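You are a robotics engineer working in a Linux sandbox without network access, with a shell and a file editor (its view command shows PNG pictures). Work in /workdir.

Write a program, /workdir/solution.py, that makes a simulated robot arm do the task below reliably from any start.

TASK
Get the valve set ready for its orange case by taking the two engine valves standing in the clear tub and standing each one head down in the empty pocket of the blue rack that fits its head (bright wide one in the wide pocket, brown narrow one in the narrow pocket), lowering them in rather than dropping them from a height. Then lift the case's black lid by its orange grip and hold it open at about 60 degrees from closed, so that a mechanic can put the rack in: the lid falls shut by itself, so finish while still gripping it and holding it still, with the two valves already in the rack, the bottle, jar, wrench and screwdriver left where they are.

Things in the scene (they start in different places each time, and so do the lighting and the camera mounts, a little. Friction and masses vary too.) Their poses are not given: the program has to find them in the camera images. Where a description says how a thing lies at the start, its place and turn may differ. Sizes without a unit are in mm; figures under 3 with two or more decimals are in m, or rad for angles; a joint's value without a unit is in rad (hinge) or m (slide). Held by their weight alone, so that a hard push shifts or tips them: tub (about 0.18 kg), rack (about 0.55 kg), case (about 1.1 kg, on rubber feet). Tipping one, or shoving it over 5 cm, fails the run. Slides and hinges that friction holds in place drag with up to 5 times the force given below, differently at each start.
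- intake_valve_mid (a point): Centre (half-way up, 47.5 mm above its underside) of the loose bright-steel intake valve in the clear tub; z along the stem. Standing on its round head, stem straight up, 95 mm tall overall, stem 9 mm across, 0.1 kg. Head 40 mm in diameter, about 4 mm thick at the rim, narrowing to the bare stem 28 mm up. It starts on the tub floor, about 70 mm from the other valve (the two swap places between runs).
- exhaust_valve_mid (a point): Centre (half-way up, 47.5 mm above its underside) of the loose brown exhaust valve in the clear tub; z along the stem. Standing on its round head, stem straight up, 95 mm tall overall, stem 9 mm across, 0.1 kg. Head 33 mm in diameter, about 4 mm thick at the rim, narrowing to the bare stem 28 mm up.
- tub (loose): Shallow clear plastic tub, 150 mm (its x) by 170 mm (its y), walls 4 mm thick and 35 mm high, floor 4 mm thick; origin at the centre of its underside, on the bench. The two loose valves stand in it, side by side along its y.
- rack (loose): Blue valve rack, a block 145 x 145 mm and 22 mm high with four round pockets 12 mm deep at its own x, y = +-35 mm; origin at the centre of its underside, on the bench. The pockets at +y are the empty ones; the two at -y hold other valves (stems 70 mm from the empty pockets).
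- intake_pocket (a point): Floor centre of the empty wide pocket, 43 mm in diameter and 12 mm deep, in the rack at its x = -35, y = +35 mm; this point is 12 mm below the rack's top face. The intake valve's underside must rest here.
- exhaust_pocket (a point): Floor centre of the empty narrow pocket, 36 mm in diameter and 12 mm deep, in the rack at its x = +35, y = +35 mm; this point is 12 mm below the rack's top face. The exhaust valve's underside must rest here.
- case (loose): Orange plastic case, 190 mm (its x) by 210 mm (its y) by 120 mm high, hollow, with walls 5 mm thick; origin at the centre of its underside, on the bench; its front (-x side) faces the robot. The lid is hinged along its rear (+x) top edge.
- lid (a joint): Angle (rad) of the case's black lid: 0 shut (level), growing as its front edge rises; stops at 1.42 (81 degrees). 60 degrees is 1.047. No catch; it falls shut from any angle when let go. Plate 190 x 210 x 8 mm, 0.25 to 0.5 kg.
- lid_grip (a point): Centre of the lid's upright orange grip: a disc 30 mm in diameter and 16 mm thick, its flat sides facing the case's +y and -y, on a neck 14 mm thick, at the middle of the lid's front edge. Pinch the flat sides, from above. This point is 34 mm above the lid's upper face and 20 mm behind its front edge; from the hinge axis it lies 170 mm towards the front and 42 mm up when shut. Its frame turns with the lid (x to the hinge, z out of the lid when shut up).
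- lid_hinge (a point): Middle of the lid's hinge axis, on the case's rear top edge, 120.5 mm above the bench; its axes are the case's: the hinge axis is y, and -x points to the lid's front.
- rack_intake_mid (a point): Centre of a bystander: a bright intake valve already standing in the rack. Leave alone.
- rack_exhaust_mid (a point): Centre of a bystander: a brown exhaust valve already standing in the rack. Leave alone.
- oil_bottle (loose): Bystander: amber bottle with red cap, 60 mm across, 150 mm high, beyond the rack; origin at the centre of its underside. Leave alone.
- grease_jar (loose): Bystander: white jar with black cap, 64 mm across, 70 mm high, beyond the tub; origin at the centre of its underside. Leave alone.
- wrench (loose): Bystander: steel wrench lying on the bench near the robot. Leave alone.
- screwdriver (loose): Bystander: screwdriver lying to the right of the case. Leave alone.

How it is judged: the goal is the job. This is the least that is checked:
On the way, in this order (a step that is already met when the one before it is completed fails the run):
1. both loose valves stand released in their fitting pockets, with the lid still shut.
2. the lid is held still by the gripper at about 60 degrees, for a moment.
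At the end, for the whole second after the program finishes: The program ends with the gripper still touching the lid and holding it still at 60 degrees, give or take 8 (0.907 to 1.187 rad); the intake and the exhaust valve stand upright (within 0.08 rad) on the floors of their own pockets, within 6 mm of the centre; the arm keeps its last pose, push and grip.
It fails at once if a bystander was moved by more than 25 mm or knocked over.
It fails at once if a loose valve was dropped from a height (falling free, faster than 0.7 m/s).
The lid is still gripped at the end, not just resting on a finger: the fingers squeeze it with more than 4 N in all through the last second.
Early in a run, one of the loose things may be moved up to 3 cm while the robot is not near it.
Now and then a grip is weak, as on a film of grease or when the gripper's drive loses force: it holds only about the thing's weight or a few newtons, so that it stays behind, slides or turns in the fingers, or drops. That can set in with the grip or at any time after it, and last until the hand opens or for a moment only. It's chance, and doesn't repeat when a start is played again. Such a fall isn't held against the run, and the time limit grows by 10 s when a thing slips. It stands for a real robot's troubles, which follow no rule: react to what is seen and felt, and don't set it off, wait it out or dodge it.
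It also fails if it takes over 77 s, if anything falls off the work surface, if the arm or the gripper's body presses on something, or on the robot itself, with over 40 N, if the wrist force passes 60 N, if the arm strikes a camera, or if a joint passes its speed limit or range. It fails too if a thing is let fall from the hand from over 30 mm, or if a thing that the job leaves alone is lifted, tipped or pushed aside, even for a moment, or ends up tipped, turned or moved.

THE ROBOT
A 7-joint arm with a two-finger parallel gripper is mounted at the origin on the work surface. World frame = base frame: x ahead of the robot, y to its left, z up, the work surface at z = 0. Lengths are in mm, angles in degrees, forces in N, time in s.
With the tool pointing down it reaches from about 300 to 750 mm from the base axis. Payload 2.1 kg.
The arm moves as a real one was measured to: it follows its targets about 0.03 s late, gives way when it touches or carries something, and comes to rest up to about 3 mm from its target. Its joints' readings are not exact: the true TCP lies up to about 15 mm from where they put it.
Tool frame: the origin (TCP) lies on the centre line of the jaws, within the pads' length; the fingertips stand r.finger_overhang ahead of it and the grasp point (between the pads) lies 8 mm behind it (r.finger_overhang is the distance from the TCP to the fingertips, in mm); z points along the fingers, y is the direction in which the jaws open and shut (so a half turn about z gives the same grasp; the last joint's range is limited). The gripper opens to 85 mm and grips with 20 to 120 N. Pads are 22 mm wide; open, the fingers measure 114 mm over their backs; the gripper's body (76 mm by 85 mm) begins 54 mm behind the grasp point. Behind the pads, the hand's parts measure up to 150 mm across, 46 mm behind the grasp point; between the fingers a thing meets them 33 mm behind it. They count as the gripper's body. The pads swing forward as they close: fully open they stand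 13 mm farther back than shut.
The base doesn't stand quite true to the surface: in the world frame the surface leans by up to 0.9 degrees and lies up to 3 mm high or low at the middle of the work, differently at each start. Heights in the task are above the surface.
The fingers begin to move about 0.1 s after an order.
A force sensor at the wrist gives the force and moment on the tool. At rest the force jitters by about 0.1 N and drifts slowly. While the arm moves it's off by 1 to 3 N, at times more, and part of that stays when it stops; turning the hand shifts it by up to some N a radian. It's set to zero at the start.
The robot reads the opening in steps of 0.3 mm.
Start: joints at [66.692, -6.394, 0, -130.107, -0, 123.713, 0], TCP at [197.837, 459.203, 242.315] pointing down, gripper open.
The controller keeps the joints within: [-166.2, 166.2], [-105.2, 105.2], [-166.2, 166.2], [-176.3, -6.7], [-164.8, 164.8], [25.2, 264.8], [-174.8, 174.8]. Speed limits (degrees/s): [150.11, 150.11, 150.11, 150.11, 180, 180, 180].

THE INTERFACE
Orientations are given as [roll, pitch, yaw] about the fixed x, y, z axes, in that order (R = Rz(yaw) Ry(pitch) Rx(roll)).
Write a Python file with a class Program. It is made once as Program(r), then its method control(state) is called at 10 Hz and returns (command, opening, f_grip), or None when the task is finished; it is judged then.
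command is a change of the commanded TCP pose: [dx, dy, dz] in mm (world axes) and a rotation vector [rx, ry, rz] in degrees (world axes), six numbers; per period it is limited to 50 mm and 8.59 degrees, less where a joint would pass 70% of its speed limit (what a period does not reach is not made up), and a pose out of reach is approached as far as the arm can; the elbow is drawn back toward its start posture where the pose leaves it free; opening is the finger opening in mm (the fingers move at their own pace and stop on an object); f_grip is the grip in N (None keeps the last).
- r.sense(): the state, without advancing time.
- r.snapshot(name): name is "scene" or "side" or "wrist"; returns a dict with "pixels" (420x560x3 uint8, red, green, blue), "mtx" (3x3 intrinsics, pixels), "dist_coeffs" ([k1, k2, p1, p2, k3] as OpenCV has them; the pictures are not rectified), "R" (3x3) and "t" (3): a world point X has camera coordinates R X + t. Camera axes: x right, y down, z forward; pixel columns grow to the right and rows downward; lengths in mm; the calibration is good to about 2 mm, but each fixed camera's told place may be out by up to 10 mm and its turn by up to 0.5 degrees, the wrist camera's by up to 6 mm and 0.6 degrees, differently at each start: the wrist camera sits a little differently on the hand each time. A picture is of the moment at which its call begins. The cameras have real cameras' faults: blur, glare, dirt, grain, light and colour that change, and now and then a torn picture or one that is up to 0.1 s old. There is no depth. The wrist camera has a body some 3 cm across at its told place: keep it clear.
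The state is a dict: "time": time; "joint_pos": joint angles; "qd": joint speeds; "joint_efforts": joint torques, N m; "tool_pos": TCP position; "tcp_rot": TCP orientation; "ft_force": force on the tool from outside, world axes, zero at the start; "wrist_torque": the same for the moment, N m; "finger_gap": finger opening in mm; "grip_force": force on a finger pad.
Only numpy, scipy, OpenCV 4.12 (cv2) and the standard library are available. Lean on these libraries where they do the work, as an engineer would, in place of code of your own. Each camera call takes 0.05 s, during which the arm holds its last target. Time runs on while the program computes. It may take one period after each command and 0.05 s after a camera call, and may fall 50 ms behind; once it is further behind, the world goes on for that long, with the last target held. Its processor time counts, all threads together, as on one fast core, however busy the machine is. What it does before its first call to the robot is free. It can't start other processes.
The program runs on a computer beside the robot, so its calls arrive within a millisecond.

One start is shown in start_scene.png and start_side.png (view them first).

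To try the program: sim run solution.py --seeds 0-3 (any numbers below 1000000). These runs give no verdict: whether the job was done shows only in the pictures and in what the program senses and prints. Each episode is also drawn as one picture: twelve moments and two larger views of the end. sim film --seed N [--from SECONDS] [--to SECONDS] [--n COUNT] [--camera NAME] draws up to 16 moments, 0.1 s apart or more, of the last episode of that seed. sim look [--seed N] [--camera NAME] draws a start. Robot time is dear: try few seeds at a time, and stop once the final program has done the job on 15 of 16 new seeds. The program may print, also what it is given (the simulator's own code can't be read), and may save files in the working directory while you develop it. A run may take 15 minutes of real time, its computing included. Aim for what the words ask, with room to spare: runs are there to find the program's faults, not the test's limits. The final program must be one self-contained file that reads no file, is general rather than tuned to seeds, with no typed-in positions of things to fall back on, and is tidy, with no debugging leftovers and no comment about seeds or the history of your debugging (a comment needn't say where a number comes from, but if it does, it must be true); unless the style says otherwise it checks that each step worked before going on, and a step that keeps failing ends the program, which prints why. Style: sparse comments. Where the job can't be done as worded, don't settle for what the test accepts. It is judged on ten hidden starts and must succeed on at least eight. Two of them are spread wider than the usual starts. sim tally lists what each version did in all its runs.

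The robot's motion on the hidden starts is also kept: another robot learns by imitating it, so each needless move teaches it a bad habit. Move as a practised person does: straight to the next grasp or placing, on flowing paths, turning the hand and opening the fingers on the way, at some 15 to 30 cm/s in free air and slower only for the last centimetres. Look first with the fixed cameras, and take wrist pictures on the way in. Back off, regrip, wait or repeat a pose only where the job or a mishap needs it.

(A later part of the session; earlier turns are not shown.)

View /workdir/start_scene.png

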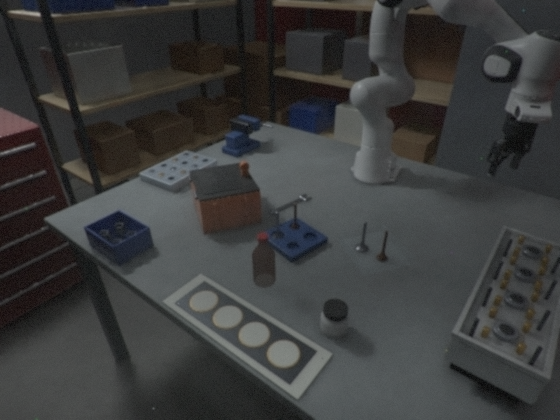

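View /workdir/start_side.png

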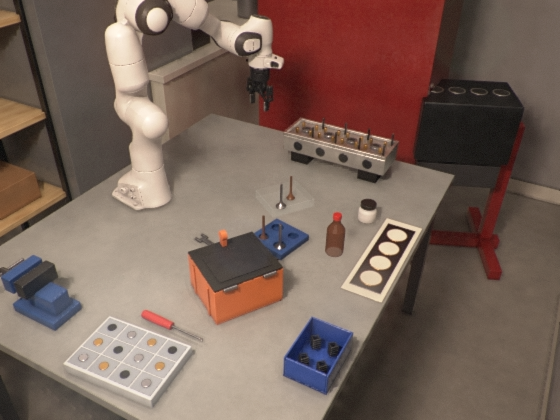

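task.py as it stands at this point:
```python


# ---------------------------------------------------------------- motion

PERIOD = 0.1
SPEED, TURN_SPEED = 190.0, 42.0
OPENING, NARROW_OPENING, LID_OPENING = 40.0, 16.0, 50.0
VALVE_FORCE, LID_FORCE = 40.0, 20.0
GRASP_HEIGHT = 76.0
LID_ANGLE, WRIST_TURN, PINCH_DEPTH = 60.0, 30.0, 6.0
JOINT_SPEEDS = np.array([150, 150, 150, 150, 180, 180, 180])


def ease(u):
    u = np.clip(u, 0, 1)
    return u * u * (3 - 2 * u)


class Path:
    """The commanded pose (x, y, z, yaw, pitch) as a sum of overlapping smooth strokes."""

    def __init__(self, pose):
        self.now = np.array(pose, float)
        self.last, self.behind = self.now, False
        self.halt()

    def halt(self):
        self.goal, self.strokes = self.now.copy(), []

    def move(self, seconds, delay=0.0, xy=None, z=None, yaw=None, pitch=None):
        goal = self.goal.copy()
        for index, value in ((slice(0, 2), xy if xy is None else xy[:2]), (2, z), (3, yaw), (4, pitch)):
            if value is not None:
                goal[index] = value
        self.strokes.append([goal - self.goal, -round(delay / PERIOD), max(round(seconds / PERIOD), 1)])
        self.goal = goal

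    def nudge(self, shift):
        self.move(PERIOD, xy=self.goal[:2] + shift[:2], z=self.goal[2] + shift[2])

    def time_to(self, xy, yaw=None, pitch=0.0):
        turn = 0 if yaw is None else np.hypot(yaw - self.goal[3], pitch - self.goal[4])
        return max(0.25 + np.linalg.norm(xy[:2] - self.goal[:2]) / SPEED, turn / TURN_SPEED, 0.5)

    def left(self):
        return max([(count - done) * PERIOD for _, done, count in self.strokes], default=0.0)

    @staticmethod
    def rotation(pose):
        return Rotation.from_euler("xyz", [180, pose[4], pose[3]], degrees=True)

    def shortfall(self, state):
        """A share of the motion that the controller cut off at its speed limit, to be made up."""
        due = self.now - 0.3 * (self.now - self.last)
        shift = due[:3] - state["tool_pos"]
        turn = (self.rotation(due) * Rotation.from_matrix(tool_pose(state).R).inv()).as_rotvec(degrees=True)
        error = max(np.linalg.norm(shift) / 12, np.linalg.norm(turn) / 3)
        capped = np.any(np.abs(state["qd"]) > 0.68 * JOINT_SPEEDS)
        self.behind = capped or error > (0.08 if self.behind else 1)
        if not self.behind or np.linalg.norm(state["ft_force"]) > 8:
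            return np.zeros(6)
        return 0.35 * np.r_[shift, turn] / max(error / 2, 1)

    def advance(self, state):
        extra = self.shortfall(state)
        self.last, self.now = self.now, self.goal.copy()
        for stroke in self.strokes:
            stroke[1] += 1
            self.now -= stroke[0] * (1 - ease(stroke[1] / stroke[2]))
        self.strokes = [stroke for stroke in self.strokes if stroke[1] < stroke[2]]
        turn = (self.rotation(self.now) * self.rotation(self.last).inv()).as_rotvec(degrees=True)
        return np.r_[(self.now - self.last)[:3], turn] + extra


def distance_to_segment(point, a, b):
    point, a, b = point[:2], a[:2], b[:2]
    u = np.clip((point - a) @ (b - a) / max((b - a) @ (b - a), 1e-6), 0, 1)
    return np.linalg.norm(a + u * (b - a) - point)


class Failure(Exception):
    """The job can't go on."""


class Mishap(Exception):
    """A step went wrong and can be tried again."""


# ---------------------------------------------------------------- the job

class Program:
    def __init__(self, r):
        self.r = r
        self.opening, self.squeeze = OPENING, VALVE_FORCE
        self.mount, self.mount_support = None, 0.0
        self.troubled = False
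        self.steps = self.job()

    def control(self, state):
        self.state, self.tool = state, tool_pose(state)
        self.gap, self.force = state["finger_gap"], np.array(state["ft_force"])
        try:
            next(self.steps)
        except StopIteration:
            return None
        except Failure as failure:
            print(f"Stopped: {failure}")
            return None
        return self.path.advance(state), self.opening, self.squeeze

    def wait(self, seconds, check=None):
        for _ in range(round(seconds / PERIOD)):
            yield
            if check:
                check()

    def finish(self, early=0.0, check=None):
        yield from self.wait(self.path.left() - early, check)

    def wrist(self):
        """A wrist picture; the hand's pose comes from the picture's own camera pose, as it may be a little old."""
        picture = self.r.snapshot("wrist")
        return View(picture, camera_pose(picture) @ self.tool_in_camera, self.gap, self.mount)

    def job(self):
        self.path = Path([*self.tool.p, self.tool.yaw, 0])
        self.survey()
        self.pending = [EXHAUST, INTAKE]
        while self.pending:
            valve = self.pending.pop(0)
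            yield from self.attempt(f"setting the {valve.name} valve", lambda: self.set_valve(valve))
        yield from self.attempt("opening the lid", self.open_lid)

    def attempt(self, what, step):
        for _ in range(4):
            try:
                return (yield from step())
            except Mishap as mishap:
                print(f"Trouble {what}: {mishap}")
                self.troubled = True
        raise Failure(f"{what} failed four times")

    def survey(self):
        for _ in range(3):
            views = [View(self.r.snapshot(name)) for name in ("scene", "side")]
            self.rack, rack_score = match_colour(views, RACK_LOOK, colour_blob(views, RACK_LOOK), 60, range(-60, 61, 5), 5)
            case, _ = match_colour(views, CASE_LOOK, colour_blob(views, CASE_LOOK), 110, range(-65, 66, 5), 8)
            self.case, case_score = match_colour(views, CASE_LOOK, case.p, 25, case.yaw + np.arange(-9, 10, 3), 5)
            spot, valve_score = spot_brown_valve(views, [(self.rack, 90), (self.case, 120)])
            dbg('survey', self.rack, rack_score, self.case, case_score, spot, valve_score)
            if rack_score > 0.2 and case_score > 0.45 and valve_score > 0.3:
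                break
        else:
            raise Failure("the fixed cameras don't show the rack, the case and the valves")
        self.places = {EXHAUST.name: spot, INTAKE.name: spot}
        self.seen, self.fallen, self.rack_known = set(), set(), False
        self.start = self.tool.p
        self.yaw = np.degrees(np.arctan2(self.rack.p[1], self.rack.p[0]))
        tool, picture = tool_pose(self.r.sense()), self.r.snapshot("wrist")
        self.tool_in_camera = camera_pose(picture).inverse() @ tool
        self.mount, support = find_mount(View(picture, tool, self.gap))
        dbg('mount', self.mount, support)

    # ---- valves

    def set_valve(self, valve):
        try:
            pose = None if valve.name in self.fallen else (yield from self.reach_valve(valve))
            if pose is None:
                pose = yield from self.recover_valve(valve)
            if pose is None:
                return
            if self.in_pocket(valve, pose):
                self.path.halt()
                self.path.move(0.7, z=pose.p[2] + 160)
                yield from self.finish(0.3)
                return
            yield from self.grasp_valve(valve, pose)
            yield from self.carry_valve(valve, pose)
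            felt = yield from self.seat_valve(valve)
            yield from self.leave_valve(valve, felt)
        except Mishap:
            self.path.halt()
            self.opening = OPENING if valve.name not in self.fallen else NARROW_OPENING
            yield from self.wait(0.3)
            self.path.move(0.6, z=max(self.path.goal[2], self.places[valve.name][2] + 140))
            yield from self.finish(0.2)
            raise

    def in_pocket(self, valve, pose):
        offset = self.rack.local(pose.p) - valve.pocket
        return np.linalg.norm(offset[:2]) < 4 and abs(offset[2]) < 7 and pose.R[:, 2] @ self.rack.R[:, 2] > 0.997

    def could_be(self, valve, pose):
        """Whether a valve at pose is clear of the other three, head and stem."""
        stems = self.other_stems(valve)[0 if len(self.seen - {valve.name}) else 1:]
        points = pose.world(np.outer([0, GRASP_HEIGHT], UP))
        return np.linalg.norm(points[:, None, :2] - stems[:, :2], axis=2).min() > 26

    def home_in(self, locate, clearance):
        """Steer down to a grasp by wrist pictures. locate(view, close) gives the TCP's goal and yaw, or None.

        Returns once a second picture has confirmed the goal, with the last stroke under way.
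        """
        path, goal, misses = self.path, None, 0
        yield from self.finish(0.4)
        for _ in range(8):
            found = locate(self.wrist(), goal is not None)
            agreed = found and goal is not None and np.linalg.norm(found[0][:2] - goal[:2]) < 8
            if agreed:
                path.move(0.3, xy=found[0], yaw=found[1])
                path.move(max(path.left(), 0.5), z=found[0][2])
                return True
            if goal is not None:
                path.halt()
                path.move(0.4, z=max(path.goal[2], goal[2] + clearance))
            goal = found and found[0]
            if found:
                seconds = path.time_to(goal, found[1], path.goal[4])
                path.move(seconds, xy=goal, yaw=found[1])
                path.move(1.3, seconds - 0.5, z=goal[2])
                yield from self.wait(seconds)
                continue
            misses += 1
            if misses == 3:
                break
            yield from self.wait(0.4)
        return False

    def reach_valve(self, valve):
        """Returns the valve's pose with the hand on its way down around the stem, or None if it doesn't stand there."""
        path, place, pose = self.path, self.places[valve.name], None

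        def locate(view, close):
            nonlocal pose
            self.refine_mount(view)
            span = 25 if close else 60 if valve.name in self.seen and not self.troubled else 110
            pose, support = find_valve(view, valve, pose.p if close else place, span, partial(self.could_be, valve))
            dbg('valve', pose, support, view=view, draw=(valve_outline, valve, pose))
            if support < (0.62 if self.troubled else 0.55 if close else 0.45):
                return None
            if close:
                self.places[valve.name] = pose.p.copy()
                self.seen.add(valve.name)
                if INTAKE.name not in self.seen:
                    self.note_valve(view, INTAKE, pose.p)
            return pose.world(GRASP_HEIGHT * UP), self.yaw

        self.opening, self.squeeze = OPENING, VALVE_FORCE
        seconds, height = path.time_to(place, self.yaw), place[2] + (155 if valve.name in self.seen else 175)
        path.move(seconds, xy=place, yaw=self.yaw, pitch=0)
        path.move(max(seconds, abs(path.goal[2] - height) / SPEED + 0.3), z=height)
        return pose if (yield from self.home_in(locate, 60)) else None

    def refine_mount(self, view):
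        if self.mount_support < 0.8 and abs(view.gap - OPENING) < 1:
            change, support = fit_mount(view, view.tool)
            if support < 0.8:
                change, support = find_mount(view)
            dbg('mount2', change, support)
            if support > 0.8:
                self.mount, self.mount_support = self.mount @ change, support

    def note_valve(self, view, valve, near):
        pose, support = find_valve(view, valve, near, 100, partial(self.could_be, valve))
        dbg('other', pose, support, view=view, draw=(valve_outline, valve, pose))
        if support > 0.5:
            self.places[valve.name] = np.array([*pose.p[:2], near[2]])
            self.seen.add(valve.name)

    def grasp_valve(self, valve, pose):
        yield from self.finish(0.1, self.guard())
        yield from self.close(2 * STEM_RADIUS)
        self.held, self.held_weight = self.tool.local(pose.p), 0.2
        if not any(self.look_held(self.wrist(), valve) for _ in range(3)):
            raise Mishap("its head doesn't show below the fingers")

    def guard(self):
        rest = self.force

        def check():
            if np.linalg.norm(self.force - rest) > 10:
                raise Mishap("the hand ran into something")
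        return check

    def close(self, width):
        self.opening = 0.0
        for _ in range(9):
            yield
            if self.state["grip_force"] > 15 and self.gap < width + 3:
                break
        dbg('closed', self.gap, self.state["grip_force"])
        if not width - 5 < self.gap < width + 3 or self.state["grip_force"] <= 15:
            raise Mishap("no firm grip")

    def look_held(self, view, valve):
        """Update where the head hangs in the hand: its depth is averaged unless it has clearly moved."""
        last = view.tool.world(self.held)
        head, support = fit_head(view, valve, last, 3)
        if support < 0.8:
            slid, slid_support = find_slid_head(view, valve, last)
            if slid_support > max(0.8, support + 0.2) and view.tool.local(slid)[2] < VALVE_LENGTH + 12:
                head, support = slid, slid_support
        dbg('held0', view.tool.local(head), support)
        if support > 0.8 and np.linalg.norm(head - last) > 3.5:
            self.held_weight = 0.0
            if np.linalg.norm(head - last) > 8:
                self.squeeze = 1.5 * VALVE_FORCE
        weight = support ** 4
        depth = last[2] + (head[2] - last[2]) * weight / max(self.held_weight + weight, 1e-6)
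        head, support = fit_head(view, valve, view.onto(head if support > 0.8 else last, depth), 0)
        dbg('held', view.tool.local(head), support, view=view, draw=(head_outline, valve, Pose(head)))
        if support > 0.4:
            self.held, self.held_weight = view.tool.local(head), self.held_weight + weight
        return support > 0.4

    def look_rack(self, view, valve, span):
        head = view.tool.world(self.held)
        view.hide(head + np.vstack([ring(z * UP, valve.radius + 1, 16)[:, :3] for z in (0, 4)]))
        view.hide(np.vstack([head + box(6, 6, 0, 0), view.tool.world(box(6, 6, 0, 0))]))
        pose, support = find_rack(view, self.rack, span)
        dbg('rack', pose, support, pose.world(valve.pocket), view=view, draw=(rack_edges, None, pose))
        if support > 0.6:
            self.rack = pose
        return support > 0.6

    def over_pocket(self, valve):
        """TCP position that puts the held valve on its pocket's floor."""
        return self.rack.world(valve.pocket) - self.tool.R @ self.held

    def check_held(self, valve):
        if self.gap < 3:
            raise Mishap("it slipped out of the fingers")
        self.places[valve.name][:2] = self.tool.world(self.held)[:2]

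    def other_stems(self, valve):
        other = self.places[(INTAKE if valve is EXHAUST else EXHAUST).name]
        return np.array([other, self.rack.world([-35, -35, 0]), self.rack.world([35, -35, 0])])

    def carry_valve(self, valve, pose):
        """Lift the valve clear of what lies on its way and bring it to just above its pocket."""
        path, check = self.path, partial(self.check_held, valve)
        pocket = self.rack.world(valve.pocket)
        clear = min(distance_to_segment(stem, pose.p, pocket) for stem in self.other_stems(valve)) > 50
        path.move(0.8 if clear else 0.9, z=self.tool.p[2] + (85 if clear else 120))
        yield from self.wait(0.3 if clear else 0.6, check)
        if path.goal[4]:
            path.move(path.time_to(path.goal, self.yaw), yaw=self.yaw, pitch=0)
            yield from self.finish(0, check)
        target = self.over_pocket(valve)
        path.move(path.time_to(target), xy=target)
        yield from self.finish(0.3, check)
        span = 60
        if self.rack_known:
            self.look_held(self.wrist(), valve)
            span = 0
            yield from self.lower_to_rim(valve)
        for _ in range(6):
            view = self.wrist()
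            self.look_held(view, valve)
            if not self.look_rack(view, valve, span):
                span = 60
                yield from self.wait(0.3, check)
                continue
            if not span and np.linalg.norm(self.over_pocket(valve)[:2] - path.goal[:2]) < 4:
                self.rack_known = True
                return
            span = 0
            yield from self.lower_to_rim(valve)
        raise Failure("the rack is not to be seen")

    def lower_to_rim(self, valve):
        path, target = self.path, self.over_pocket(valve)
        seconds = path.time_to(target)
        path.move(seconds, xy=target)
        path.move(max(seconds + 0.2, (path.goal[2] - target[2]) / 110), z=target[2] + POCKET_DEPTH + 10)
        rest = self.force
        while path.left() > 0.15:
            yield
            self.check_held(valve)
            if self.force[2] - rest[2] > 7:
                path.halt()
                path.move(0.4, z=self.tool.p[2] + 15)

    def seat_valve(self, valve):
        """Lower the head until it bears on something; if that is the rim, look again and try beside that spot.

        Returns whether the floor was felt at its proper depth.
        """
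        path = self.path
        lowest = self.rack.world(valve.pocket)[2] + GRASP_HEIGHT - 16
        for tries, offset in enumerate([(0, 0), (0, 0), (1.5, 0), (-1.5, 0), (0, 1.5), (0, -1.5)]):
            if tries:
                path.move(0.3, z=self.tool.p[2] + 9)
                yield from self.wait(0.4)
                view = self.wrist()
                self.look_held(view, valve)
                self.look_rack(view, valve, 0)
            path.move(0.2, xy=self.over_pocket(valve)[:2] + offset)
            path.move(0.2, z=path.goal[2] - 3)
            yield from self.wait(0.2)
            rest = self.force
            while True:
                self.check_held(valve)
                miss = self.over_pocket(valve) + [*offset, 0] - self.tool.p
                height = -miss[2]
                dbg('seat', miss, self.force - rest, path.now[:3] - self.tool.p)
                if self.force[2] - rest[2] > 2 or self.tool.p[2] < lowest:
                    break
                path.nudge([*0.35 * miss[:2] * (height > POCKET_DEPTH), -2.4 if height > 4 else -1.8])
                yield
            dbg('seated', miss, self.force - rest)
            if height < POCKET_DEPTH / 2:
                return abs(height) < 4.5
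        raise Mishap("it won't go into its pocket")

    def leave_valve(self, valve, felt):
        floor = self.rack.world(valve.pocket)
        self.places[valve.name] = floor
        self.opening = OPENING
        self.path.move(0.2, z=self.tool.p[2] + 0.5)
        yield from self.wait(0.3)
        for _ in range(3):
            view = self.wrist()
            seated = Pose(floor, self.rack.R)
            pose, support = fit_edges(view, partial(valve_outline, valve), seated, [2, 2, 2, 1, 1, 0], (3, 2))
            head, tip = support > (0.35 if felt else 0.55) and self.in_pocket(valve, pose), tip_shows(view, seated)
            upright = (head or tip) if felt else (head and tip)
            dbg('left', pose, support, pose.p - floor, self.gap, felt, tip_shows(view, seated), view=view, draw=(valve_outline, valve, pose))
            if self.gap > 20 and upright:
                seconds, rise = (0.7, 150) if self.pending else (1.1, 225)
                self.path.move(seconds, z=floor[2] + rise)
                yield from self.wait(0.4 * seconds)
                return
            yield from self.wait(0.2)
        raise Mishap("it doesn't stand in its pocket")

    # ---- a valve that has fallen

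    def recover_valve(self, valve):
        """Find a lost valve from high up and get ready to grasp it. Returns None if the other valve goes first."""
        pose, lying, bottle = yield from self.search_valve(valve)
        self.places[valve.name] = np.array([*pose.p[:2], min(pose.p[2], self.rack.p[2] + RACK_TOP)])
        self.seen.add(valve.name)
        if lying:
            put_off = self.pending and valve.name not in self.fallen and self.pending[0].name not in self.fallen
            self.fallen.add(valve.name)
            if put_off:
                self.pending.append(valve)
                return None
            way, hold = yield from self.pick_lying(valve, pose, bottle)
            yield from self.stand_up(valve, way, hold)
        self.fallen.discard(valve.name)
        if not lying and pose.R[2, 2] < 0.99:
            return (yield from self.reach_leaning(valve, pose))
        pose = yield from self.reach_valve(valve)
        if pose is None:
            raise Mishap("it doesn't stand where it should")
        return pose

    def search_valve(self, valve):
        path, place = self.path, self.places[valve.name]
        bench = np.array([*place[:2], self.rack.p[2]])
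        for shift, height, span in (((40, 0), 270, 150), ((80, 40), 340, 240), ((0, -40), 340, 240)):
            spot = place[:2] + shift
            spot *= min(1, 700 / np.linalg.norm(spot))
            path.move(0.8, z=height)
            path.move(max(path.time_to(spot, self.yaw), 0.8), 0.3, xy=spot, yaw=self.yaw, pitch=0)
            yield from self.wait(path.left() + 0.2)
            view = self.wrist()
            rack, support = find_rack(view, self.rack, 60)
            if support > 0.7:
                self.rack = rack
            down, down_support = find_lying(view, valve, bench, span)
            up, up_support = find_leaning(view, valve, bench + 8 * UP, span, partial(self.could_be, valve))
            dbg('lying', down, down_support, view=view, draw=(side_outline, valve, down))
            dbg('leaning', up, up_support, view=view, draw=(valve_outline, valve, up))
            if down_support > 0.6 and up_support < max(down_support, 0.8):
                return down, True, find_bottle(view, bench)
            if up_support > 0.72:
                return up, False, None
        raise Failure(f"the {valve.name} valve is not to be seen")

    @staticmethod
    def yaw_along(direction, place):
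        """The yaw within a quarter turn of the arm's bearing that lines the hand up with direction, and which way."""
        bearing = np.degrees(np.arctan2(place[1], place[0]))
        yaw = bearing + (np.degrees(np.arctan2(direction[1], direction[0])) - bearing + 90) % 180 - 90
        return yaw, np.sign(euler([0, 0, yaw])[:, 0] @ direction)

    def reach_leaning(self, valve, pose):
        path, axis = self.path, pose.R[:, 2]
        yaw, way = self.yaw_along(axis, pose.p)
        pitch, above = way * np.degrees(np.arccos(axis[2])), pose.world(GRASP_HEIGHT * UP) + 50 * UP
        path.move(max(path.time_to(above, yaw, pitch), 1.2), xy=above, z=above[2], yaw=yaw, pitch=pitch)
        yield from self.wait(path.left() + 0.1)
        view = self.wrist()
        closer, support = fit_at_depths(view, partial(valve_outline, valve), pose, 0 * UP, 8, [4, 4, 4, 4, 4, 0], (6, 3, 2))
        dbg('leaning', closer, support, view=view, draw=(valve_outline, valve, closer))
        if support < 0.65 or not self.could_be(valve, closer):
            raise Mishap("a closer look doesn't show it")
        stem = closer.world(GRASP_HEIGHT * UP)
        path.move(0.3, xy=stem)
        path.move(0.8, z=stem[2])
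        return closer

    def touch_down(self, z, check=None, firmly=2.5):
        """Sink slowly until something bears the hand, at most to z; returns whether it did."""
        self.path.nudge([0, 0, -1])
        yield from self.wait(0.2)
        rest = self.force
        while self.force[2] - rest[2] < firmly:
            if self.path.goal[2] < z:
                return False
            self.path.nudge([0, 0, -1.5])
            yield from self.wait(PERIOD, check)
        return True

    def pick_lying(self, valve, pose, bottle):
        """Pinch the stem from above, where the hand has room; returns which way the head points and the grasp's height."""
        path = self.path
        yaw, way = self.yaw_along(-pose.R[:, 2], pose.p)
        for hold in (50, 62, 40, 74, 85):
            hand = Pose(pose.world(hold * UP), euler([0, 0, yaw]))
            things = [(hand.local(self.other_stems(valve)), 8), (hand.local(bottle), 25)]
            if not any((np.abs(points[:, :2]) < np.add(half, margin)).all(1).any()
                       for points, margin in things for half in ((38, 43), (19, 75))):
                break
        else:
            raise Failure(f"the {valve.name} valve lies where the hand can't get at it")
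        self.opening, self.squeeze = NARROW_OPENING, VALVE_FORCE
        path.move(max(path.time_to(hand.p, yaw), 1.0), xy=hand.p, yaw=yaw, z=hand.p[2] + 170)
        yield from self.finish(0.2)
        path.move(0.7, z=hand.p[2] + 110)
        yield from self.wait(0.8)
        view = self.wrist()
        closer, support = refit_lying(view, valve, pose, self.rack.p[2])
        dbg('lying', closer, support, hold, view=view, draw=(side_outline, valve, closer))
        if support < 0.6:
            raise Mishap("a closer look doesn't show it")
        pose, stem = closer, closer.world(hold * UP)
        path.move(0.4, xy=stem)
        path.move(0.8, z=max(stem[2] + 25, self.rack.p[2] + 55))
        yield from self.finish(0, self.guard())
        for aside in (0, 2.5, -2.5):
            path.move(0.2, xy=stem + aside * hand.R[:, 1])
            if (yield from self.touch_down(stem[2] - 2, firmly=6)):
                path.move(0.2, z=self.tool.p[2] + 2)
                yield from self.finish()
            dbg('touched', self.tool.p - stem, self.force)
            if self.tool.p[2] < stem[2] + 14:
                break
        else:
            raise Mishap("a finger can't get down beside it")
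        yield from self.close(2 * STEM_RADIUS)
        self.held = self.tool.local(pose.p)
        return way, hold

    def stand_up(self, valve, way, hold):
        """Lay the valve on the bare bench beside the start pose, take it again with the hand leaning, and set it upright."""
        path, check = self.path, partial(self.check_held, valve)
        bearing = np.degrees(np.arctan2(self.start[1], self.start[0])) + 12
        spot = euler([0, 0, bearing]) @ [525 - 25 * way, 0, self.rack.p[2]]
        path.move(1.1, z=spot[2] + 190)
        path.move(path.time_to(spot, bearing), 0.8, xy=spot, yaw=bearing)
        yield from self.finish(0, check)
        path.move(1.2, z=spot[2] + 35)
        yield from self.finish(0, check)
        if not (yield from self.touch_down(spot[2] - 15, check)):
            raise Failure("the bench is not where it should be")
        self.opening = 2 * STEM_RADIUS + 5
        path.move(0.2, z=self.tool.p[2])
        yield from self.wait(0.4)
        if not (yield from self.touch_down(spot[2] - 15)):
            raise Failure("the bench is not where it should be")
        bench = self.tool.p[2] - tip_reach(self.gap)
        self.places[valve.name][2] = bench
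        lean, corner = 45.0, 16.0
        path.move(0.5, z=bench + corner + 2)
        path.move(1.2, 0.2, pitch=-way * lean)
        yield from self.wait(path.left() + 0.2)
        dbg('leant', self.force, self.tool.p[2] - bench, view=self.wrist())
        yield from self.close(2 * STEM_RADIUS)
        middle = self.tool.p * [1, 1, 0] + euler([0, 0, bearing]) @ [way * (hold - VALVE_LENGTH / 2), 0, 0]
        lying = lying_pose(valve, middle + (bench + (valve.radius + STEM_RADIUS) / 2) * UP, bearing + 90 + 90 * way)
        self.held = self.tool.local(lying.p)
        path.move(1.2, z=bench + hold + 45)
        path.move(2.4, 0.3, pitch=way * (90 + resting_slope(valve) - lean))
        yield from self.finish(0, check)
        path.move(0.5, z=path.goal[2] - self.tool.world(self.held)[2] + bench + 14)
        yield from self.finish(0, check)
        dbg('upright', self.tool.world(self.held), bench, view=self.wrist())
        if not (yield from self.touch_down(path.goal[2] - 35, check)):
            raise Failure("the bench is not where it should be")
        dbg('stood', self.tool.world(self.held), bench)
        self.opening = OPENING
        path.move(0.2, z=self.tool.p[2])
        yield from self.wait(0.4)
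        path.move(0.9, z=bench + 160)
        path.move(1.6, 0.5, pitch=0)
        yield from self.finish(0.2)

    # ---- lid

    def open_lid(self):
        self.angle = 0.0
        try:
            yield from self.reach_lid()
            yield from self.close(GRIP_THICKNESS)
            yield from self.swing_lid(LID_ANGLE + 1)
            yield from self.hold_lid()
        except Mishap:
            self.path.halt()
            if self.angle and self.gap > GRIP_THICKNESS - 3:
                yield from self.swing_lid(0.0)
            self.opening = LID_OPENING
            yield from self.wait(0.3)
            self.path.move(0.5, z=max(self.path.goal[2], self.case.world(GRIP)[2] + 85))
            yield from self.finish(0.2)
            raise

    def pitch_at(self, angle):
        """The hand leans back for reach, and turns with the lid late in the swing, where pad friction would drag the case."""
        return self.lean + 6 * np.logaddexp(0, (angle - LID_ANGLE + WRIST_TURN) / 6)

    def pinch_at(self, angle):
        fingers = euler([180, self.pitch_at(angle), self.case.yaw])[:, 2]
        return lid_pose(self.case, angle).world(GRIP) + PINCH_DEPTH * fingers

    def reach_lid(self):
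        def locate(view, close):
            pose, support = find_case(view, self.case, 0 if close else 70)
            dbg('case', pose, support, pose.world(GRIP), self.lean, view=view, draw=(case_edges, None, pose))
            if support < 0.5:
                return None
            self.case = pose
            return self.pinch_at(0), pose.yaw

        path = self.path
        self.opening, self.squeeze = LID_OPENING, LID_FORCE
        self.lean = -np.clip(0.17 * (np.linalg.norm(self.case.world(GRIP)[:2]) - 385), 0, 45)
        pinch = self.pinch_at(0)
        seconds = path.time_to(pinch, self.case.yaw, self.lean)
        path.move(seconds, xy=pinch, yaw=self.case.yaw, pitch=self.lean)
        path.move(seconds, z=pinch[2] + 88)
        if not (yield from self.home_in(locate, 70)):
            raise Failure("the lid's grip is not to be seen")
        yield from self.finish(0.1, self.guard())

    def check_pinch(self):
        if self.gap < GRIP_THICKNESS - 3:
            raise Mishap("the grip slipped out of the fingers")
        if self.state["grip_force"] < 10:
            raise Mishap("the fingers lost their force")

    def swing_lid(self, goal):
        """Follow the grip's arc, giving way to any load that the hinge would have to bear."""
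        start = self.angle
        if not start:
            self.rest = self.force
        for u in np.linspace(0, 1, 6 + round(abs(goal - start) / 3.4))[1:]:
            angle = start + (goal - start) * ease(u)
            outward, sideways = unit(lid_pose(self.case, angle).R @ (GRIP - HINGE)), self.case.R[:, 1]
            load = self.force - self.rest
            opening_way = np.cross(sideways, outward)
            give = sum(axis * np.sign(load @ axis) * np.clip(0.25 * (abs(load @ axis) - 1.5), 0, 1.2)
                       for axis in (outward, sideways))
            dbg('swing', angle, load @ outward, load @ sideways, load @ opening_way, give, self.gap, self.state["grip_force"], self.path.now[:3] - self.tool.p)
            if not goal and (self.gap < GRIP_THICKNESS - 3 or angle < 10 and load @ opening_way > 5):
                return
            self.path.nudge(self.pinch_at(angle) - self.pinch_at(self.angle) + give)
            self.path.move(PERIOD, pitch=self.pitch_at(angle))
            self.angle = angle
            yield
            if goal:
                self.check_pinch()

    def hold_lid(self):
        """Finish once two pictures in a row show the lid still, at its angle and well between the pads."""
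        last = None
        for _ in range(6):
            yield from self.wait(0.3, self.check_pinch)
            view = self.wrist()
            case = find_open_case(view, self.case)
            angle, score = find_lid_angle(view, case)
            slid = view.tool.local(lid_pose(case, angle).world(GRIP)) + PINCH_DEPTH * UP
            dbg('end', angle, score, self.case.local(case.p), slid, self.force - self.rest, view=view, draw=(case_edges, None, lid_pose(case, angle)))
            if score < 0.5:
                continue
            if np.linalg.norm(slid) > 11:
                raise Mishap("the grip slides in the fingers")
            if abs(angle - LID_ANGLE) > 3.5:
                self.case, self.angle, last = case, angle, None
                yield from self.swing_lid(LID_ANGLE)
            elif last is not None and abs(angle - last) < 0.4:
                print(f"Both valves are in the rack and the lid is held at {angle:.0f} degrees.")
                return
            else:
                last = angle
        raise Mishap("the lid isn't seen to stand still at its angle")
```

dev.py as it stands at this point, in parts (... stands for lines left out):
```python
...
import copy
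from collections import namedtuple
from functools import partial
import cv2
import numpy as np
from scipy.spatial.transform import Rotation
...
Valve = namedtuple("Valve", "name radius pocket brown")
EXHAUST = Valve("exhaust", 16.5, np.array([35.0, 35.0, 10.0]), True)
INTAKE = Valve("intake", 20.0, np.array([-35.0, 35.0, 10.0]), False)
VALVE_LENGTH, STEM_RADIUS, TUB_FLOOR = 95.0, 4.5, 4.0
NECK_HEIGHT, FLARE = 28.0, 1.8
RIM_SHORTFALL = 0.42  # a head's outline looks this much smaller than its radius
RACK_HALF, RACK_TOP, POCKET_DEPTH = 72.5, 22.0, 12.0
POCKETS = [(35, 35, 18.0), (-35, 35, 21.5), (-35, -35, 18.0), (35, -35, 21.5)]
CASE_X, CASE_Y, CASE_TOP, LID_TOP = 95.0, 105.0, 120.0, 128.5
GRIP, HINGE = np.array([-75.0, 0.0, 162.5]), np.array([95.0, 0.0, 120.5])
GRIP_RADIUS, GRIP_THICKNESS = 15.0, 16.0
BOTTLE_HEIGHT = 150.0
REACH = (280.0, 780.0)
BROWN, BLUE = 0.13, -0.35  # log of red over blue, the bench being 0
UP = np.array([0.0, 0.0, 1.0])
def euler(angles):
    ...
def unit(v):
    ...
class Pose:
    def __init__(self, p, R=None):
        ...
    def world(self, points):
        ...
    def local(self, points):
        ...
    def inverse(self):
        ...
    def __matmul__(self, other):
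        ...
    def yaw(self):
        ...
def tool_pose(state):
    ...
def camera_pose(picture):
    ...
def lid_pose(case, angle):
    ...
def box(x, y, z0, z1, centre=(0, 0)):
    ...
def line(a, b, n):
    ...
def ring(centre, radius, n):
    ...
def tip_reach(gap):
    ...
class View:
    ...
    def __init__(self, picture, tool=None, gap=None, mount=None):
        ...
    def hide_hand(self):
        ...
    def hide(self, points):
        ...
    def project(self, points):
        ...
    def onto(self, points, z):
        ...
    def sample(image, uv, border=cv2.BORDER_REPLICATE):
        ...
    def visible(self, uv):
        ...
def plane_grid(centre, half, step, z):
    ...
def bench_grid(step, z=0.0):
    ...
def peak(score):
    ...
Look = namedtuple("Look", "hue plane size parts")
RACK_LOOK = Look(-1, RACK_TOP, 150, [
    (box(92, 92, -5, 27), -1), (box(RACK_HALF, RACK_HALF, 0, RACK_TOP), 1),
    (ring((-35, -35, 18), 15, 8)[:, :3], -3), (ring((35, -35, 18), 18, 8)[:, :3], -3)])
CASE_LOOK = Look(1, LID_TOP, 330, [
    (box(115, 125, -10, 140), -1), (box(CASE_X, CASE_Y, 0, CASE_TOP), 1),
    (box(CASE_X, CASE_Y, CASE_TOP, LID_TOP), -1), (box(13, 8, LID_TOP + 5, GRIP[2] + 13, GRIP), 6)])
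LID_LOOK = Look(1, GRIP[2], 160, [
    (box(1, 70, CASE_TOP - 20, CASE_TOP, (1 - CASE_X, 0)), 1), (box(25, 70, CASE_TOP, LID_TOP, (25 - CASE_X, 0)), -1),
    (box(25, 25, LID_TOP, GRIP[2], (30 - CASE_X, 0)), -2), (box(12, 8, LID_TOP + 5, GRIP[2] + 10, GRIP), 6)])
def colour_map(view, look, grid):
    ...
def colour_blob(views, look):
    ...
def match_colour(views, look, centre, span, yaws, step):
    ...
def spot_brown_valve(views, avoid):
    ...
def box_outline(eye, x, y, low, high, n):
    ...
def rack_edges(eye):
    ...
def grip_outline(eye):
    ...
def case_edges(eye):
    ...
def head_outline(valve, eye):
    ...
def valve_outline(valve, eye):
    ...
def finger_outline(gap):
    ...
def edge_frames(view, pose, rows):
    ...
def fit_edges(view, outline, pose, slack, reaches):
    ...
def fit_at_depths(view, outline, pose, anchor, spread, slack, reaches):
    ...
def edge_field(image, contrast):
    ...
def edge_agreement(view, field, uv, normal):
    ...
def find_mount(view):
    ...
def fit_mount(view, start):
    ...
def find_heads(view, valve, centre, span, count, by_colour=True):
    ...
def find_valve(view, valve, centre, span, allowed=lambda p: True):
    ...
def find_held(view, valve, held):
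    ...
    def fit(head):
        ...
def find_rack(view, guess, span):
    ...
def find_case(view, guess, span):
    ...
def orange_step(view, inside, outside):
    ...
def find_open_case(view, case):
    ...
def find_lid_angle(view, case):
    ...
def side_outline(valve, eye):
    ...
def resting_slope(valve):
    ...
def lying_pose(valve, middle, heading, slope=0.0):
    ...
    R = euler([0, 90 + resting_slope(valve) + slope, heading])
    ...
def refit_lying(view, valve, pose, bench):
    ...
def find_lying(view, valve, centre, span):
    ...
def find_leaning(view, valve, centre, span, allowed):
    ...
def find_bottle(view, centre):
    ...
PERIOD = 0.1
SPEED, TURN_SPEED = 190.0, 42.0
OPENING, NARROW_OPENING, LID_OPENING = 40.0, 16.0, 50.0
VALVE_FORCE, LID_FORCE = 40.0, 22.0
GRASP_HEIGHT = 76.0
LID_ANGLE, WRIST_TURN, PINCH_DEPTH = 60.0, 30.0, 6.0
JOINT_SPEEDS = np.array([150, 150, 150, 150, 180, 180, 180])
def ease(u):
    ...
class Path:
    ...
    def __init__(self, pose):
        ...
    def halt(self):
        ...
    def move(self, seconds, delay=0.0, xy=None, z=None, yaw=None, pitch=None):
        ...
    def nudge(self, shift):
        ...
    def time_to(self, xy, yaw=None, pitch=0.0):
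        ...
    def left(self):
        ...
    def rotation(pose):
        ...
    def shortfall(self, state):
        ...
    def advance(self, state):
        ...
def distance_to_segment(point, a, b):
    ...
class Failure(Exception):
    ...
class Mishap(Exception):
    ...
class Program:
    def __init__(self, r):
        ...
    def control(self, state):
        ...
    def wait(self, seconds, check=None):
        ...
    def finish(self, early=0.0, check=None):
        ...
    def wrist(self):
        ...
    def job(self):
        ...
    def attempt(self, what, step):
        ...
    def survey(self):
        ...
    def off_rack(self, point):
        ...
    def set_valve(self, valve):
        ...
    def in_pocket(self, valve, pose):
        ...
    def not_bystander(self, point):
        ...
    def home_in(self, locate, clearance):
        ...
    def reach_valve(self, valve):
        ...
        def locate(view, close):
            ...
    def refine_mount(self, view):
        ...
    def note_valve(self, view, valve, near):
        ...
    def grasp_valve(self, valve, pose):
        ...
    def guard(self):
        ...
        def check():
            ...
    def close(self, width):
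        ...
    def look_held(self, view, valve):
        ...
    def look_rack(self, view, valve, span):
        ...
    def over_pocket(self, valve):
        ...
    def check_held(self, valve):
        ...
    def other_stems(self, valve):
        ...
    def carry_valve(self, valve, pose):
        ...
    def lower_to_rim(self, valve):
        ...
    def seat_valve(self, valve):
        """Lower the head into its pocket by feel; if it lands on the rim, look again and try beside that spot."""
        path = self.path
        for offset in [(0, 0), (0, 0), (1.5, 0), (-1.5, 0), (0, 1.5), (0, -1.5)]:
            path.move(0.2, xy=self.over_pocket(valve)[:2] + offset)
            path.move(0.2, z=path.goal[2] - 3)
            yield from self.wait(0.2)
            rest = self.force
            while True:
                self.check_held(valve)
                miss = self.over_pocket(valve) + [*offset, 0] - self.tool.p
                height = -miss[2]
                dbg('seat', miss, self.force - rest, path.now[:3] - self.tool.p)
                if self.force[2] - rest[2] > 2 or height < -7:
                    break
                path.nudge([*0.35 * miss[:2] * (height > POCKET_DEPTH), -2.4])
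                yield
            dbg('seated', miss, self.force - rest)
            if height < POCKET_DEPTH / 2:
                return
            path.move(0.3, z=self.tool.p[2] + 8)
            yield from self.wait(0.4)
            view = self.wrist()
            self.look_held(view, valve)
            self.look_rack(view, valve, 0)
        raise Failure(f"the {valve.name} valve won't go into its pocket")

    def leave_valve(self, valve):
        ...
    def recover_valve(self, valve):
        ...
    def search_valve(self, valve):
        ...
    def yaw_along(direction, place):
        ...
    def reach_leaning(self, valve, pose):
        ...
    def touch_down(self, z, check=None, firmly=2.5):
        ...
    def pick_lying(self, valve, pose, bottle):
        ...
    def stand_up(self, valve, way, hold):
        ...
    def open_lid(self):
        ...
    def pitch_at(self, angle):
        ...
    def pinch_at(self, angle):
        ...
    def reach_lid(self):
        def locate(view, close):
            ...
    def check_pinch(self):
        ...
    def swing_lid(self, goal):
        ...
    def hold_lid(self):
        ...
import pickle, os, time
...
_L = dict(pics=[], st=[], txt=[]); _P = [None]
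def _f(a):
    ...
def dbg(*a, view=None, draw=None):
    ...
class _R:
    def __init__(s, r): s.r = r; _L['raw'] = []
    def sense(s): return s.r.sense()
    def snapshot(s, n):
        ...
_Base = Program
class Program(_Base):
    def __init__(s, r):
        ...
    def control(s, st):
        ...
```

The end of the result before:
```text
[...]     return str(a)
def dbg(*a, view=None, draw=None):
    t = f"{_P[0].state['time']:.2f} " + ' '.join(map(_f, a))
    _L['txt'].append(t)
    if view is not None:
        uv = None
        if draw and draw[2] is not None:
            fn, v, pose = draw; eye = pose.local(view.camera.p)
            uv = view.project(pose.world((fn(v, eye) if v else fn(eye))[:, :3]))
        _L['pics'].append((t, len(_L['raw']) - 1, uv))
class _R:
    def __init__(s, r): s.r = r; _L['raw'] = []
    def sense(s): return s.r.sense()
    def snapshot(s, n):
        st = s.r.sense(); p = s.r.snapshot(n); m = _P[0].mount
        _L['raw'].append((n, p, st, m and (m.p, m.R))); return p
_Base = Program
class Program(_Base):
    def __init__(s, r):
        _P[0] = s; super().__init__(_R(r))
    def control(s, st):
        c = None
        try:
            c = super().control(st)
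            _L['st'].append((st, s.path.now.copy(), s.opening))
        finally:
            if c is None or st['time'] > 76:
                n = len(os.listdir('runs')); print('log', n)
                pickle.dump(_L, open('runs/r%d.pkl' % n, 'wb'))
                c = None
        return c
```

```bash
cd /workdir && sed -n 336,440p task.py
```

```text
    def other_stems(self, valve):
        other = self.places[(INTAKE if valve is EXHAUST else EXHAUST).name]
        return np.array([other, self.rack.world([-35, -35, 0]), self.rack.world([35, -35, 0])])

    def carry_valve(self, valve, pose):
        """Lift the valve clear of what lies on its way and bring it to just above its pocket."""
        path, check = self.path, partial(self.check_held, valve)
        pocket = self.rack.world(valve.pocket)
        clear = min(distance_to_segment(stem, pose.p, pocket) for stem in self.other_stems(valve)) > 50
        path.move(0.8 if clear else 0.9, z=self.tool.p[2] + (85 if clear else 120))
        yield from self.wait(0.3 if clear else 0.6, check)
        if path.goal[4]:
            path.move(path.time_to(path.goal, self.yaw), yaw=self.yaw, pitch=0)
            yield from self.finish(0, check)
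        target = self.over_pocket(valve)
        path.move(path.time_to(target), xy=target)
        yield from self.finish(0.3, check)
        span = 60
        if self.rack_known:
            self.look_held(self.wrist(), valve)
            span = 0
            yield from self.lower_to_rim(valve)
        for _ in range(6):
            view = self.wrist()
            self.look_held(view, valve)
            if not self.look_rack(view, valve, span):
                span = 60
                yield from self.wait(0.3, check)
                continue
            if not span and np.linalg.norm(self.over_pocket(valve)[:2] - path.goal[:2]) < 4:
                self.rack_known = True
                return
            span = 0
            yield from self.lower_to_rim(valve)
        raise Failure("the rack is not to be seen")

    def lower_to_rim(self, valve):
        path, target = self.path, self.over_pocket(valve)
        seconds = path.time_to(target)
        path.move(seconds, xy=target)
        path.move(max(seconds + 0.2, (path.goal[2] - target[2]) / 110), z=target[2] + POCKET_DEPTH + 10)
        rest = self.force
        while path.left() > 0.15:
            yield
            self.check_held(valve)
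            if self.force[2] - rest[2] > 7:
                path.halt()
                path.move(0.4, z=self.tool.p[2] + 15)

    def seat_valve(self, valve):
        """Lower the head until it bears on something; if that is the rim, look again and try beside that spot.

        Returns whether the floor was felt at its proper depth.
        """
        path = self.path
        lowest = self.rack.world(valve.pocket)[2] + GRASP_HEIGHT - 16
        for tries, offset in enumerate([(0, 0), (0, 0), (1.5, 0), (-1.5, 0), (0, 1.5), (0, -1.5)]):
            if tries:
                path.move(0.3, z=self.tool.p[2] + 9)
                yield from self.wait(0.4)
                view = self.wrist()
                self.look_held(view, valve)
                self.look_rack(view, valve, 0)
            path.move(0.2, xy=self.over_pocket(valve)[:2] + offset)
            path.move(0.2, z=path.goal[2] - 3)
            yield from self.wait(0.2)
            rest = self.force
            while True:
                self.check_held(valve)
                miss = self.over_pocket(valve) + [*offset, 0] - self.tool.p
                height = -miss[2]
                dbg('seat', miss, self.force - rest, path.now[:3] - self.tool.p)
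                if self.force[2] - rest[2] > 2 or self.tool.p[2] < lowest:
                    break
                path.nudge([*0.35 * miss[:2] * (height > POCKET_DEPTH), -2.4 if height > 4 else -1.8])
                yield
            dbg('seated', miss, self.force - rest)
            if height < POCKET_DEPTH / 2:
                return abs(height) < 4.5
        raise Mishap("it won't go into its pocket")

    def leave_valve(self, valve, felt):
        floor = self.rack.world(valve.pocket)
        self.places[valve.name] = floor
        self.opening = OPENING
        self.path.move(0.2, z=self.tool.p[2] + 0.5)
        yield from self.wait(0.3)
        for _ in range(3):
            view = self.wrist()
            seated = Pose(floor, self.rack.R)
            pose, support = fit_edges(view, partial(valve_outline, valve), seated, [2, 2, 2, 1, 1, 0], (3, 2))
            head, tip = support > (0.35 if felt else 0.55) and self.in_pocket(valve, pose), tip_shows(view, seated)
            upright = (head or tip) if felt else (head and tip)
            dbg('left', pose, support, pose.p - floor, self.gap, felt, tip_shows(view, seated), view=view, draw=(valve_outline, valve, pose))
            if self.gap > 20 and upright:
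                seconds, rise = (0.7, 150) if self.pending else (1.1, 225)
                self.path.move(seconds, z=floor[2] + rise)
                yield from self.wait(0.4 * seconds)
                return
            yield from self.wait(0.2)
        raise Mishap("it doesn't stand in its pocket")

    # ---- a valve that has fallen

    def recover_valve(self, valve):
```

```bash
cd /workdir && python3 - <<'E'
s=open('task.py').read()
def rep(a,b):
    global s
    assert s.count(a)==1,a
    s=s.replace(a,b)
rep("""        for tries, offset in enumerate([(0, 0), (0, 0), (1.5, 0), (-1.5, 0), (0, 1.5), (0, -1.5)]):
""","""        for tries, offset in enumerate(SEAT_OFFSETS):
""")
rep("""GRASP_HEIGHT = 76.0
""","""GRASP_HEIGHT = 76.0
SEAT_OFFSETS = [(0, 0), (0, 0), (1.5, 0), (-1.5, 0), (0, 1.5), (0, -1.5), (2, 2), (-2, -2), (2, -2), (-2, 2)]
""")
rep("""        raise Mishap("it won't go into its pocket")""","""        raise Failure(f"the {valve.name} valve won't go into its pocket")""")
rep("""            put_off = self.pending and valve.name not in self.fallen and self.pending[0].name not in self.fallen
""","""            crowded = np.linalg.norm((self.other_stems(valve)[0] - pose.p)[:2]) < 150
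            put_off = crowded and self.pending and not self.fallen
""")
rep("""        last = None
        for _ in range(6):
            yield from self.wait(0.3, self.check_pinch)""","""        last, shown = None, False
        for _ in range(6):
            yield from self.wait(0.3, self.check_pinch)""")
rep("""                continue
            if np.linalg.norm(slid) > 11:""","""                continue
            shown = True
            if np.linalg.norm(slid) > 11:""")
rep("""        raise Mishap("the lid isn't seen to stand still at its angle")""","""        if not shown:
            raise Failure("the lid is held, but the pictures don't show its angle")
        raise Mishap("the lid isn't seen to stand still at its angle")""")
open('task.py','w').write(s)
E
cat > build.sh <<'E'
cat vis.py task.py | grep -v '^\s*dbg(' | sed -e :a -e '/^\n*$/{$d;N;ba' -e '}' > solution.py
cat vis.py task.py dbg.py > dev.py
E
sh build.sh; python3 -m pyflakes solution.py 2>&1 | head; python3 - <<'E'
import ast,re,collections
src=open('/workdir/solution.py').read()
t=ast.parse(src)
words=collections.Counter(re.findall(r'\w+',src))
print([w for w,c in words.items() if c==1 and (re.search(r'def %s\b'%w,src) or w.isupper() or re.search(r'self\.%s\b'%w,src))])
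for f in ast.walk(t):
    if isinstance(f,ast.FunctionDef):
        st={n.id for n in ast.walk(f) if isinstance(n,ast.Name) and isinstance(n.ctx,ast.Store)}|{a.arg for a in f.args.args}
        ld={n.id for n in ast.walk(f) if isinstance(n,ast.Name) and isinstance(n.ctx,ast.Load)}
        if st-ld-{'_','self'}: print(f.name,st-ld)
print(len(src.splitlines()), max(map(len,src.splitlines())))
E
grep -n "dbg\|seed" solution.py; grep -n "find_mount(View" -A2 solution.py
```

```text
['__matmul__', 'BORDER_REPLICATE', 'INTER_LINEAR', 'BORDER_CONSTANT', 'MORPH_BLACKHAT', 'CV_32F', 'control']
find_mount {'_', 'uv'}
survey {'support', '_'}
1300 126
779:        self.mount, support = find_mount(View(picture, tool, self.gap))
780-
781-    # ---- valves
```

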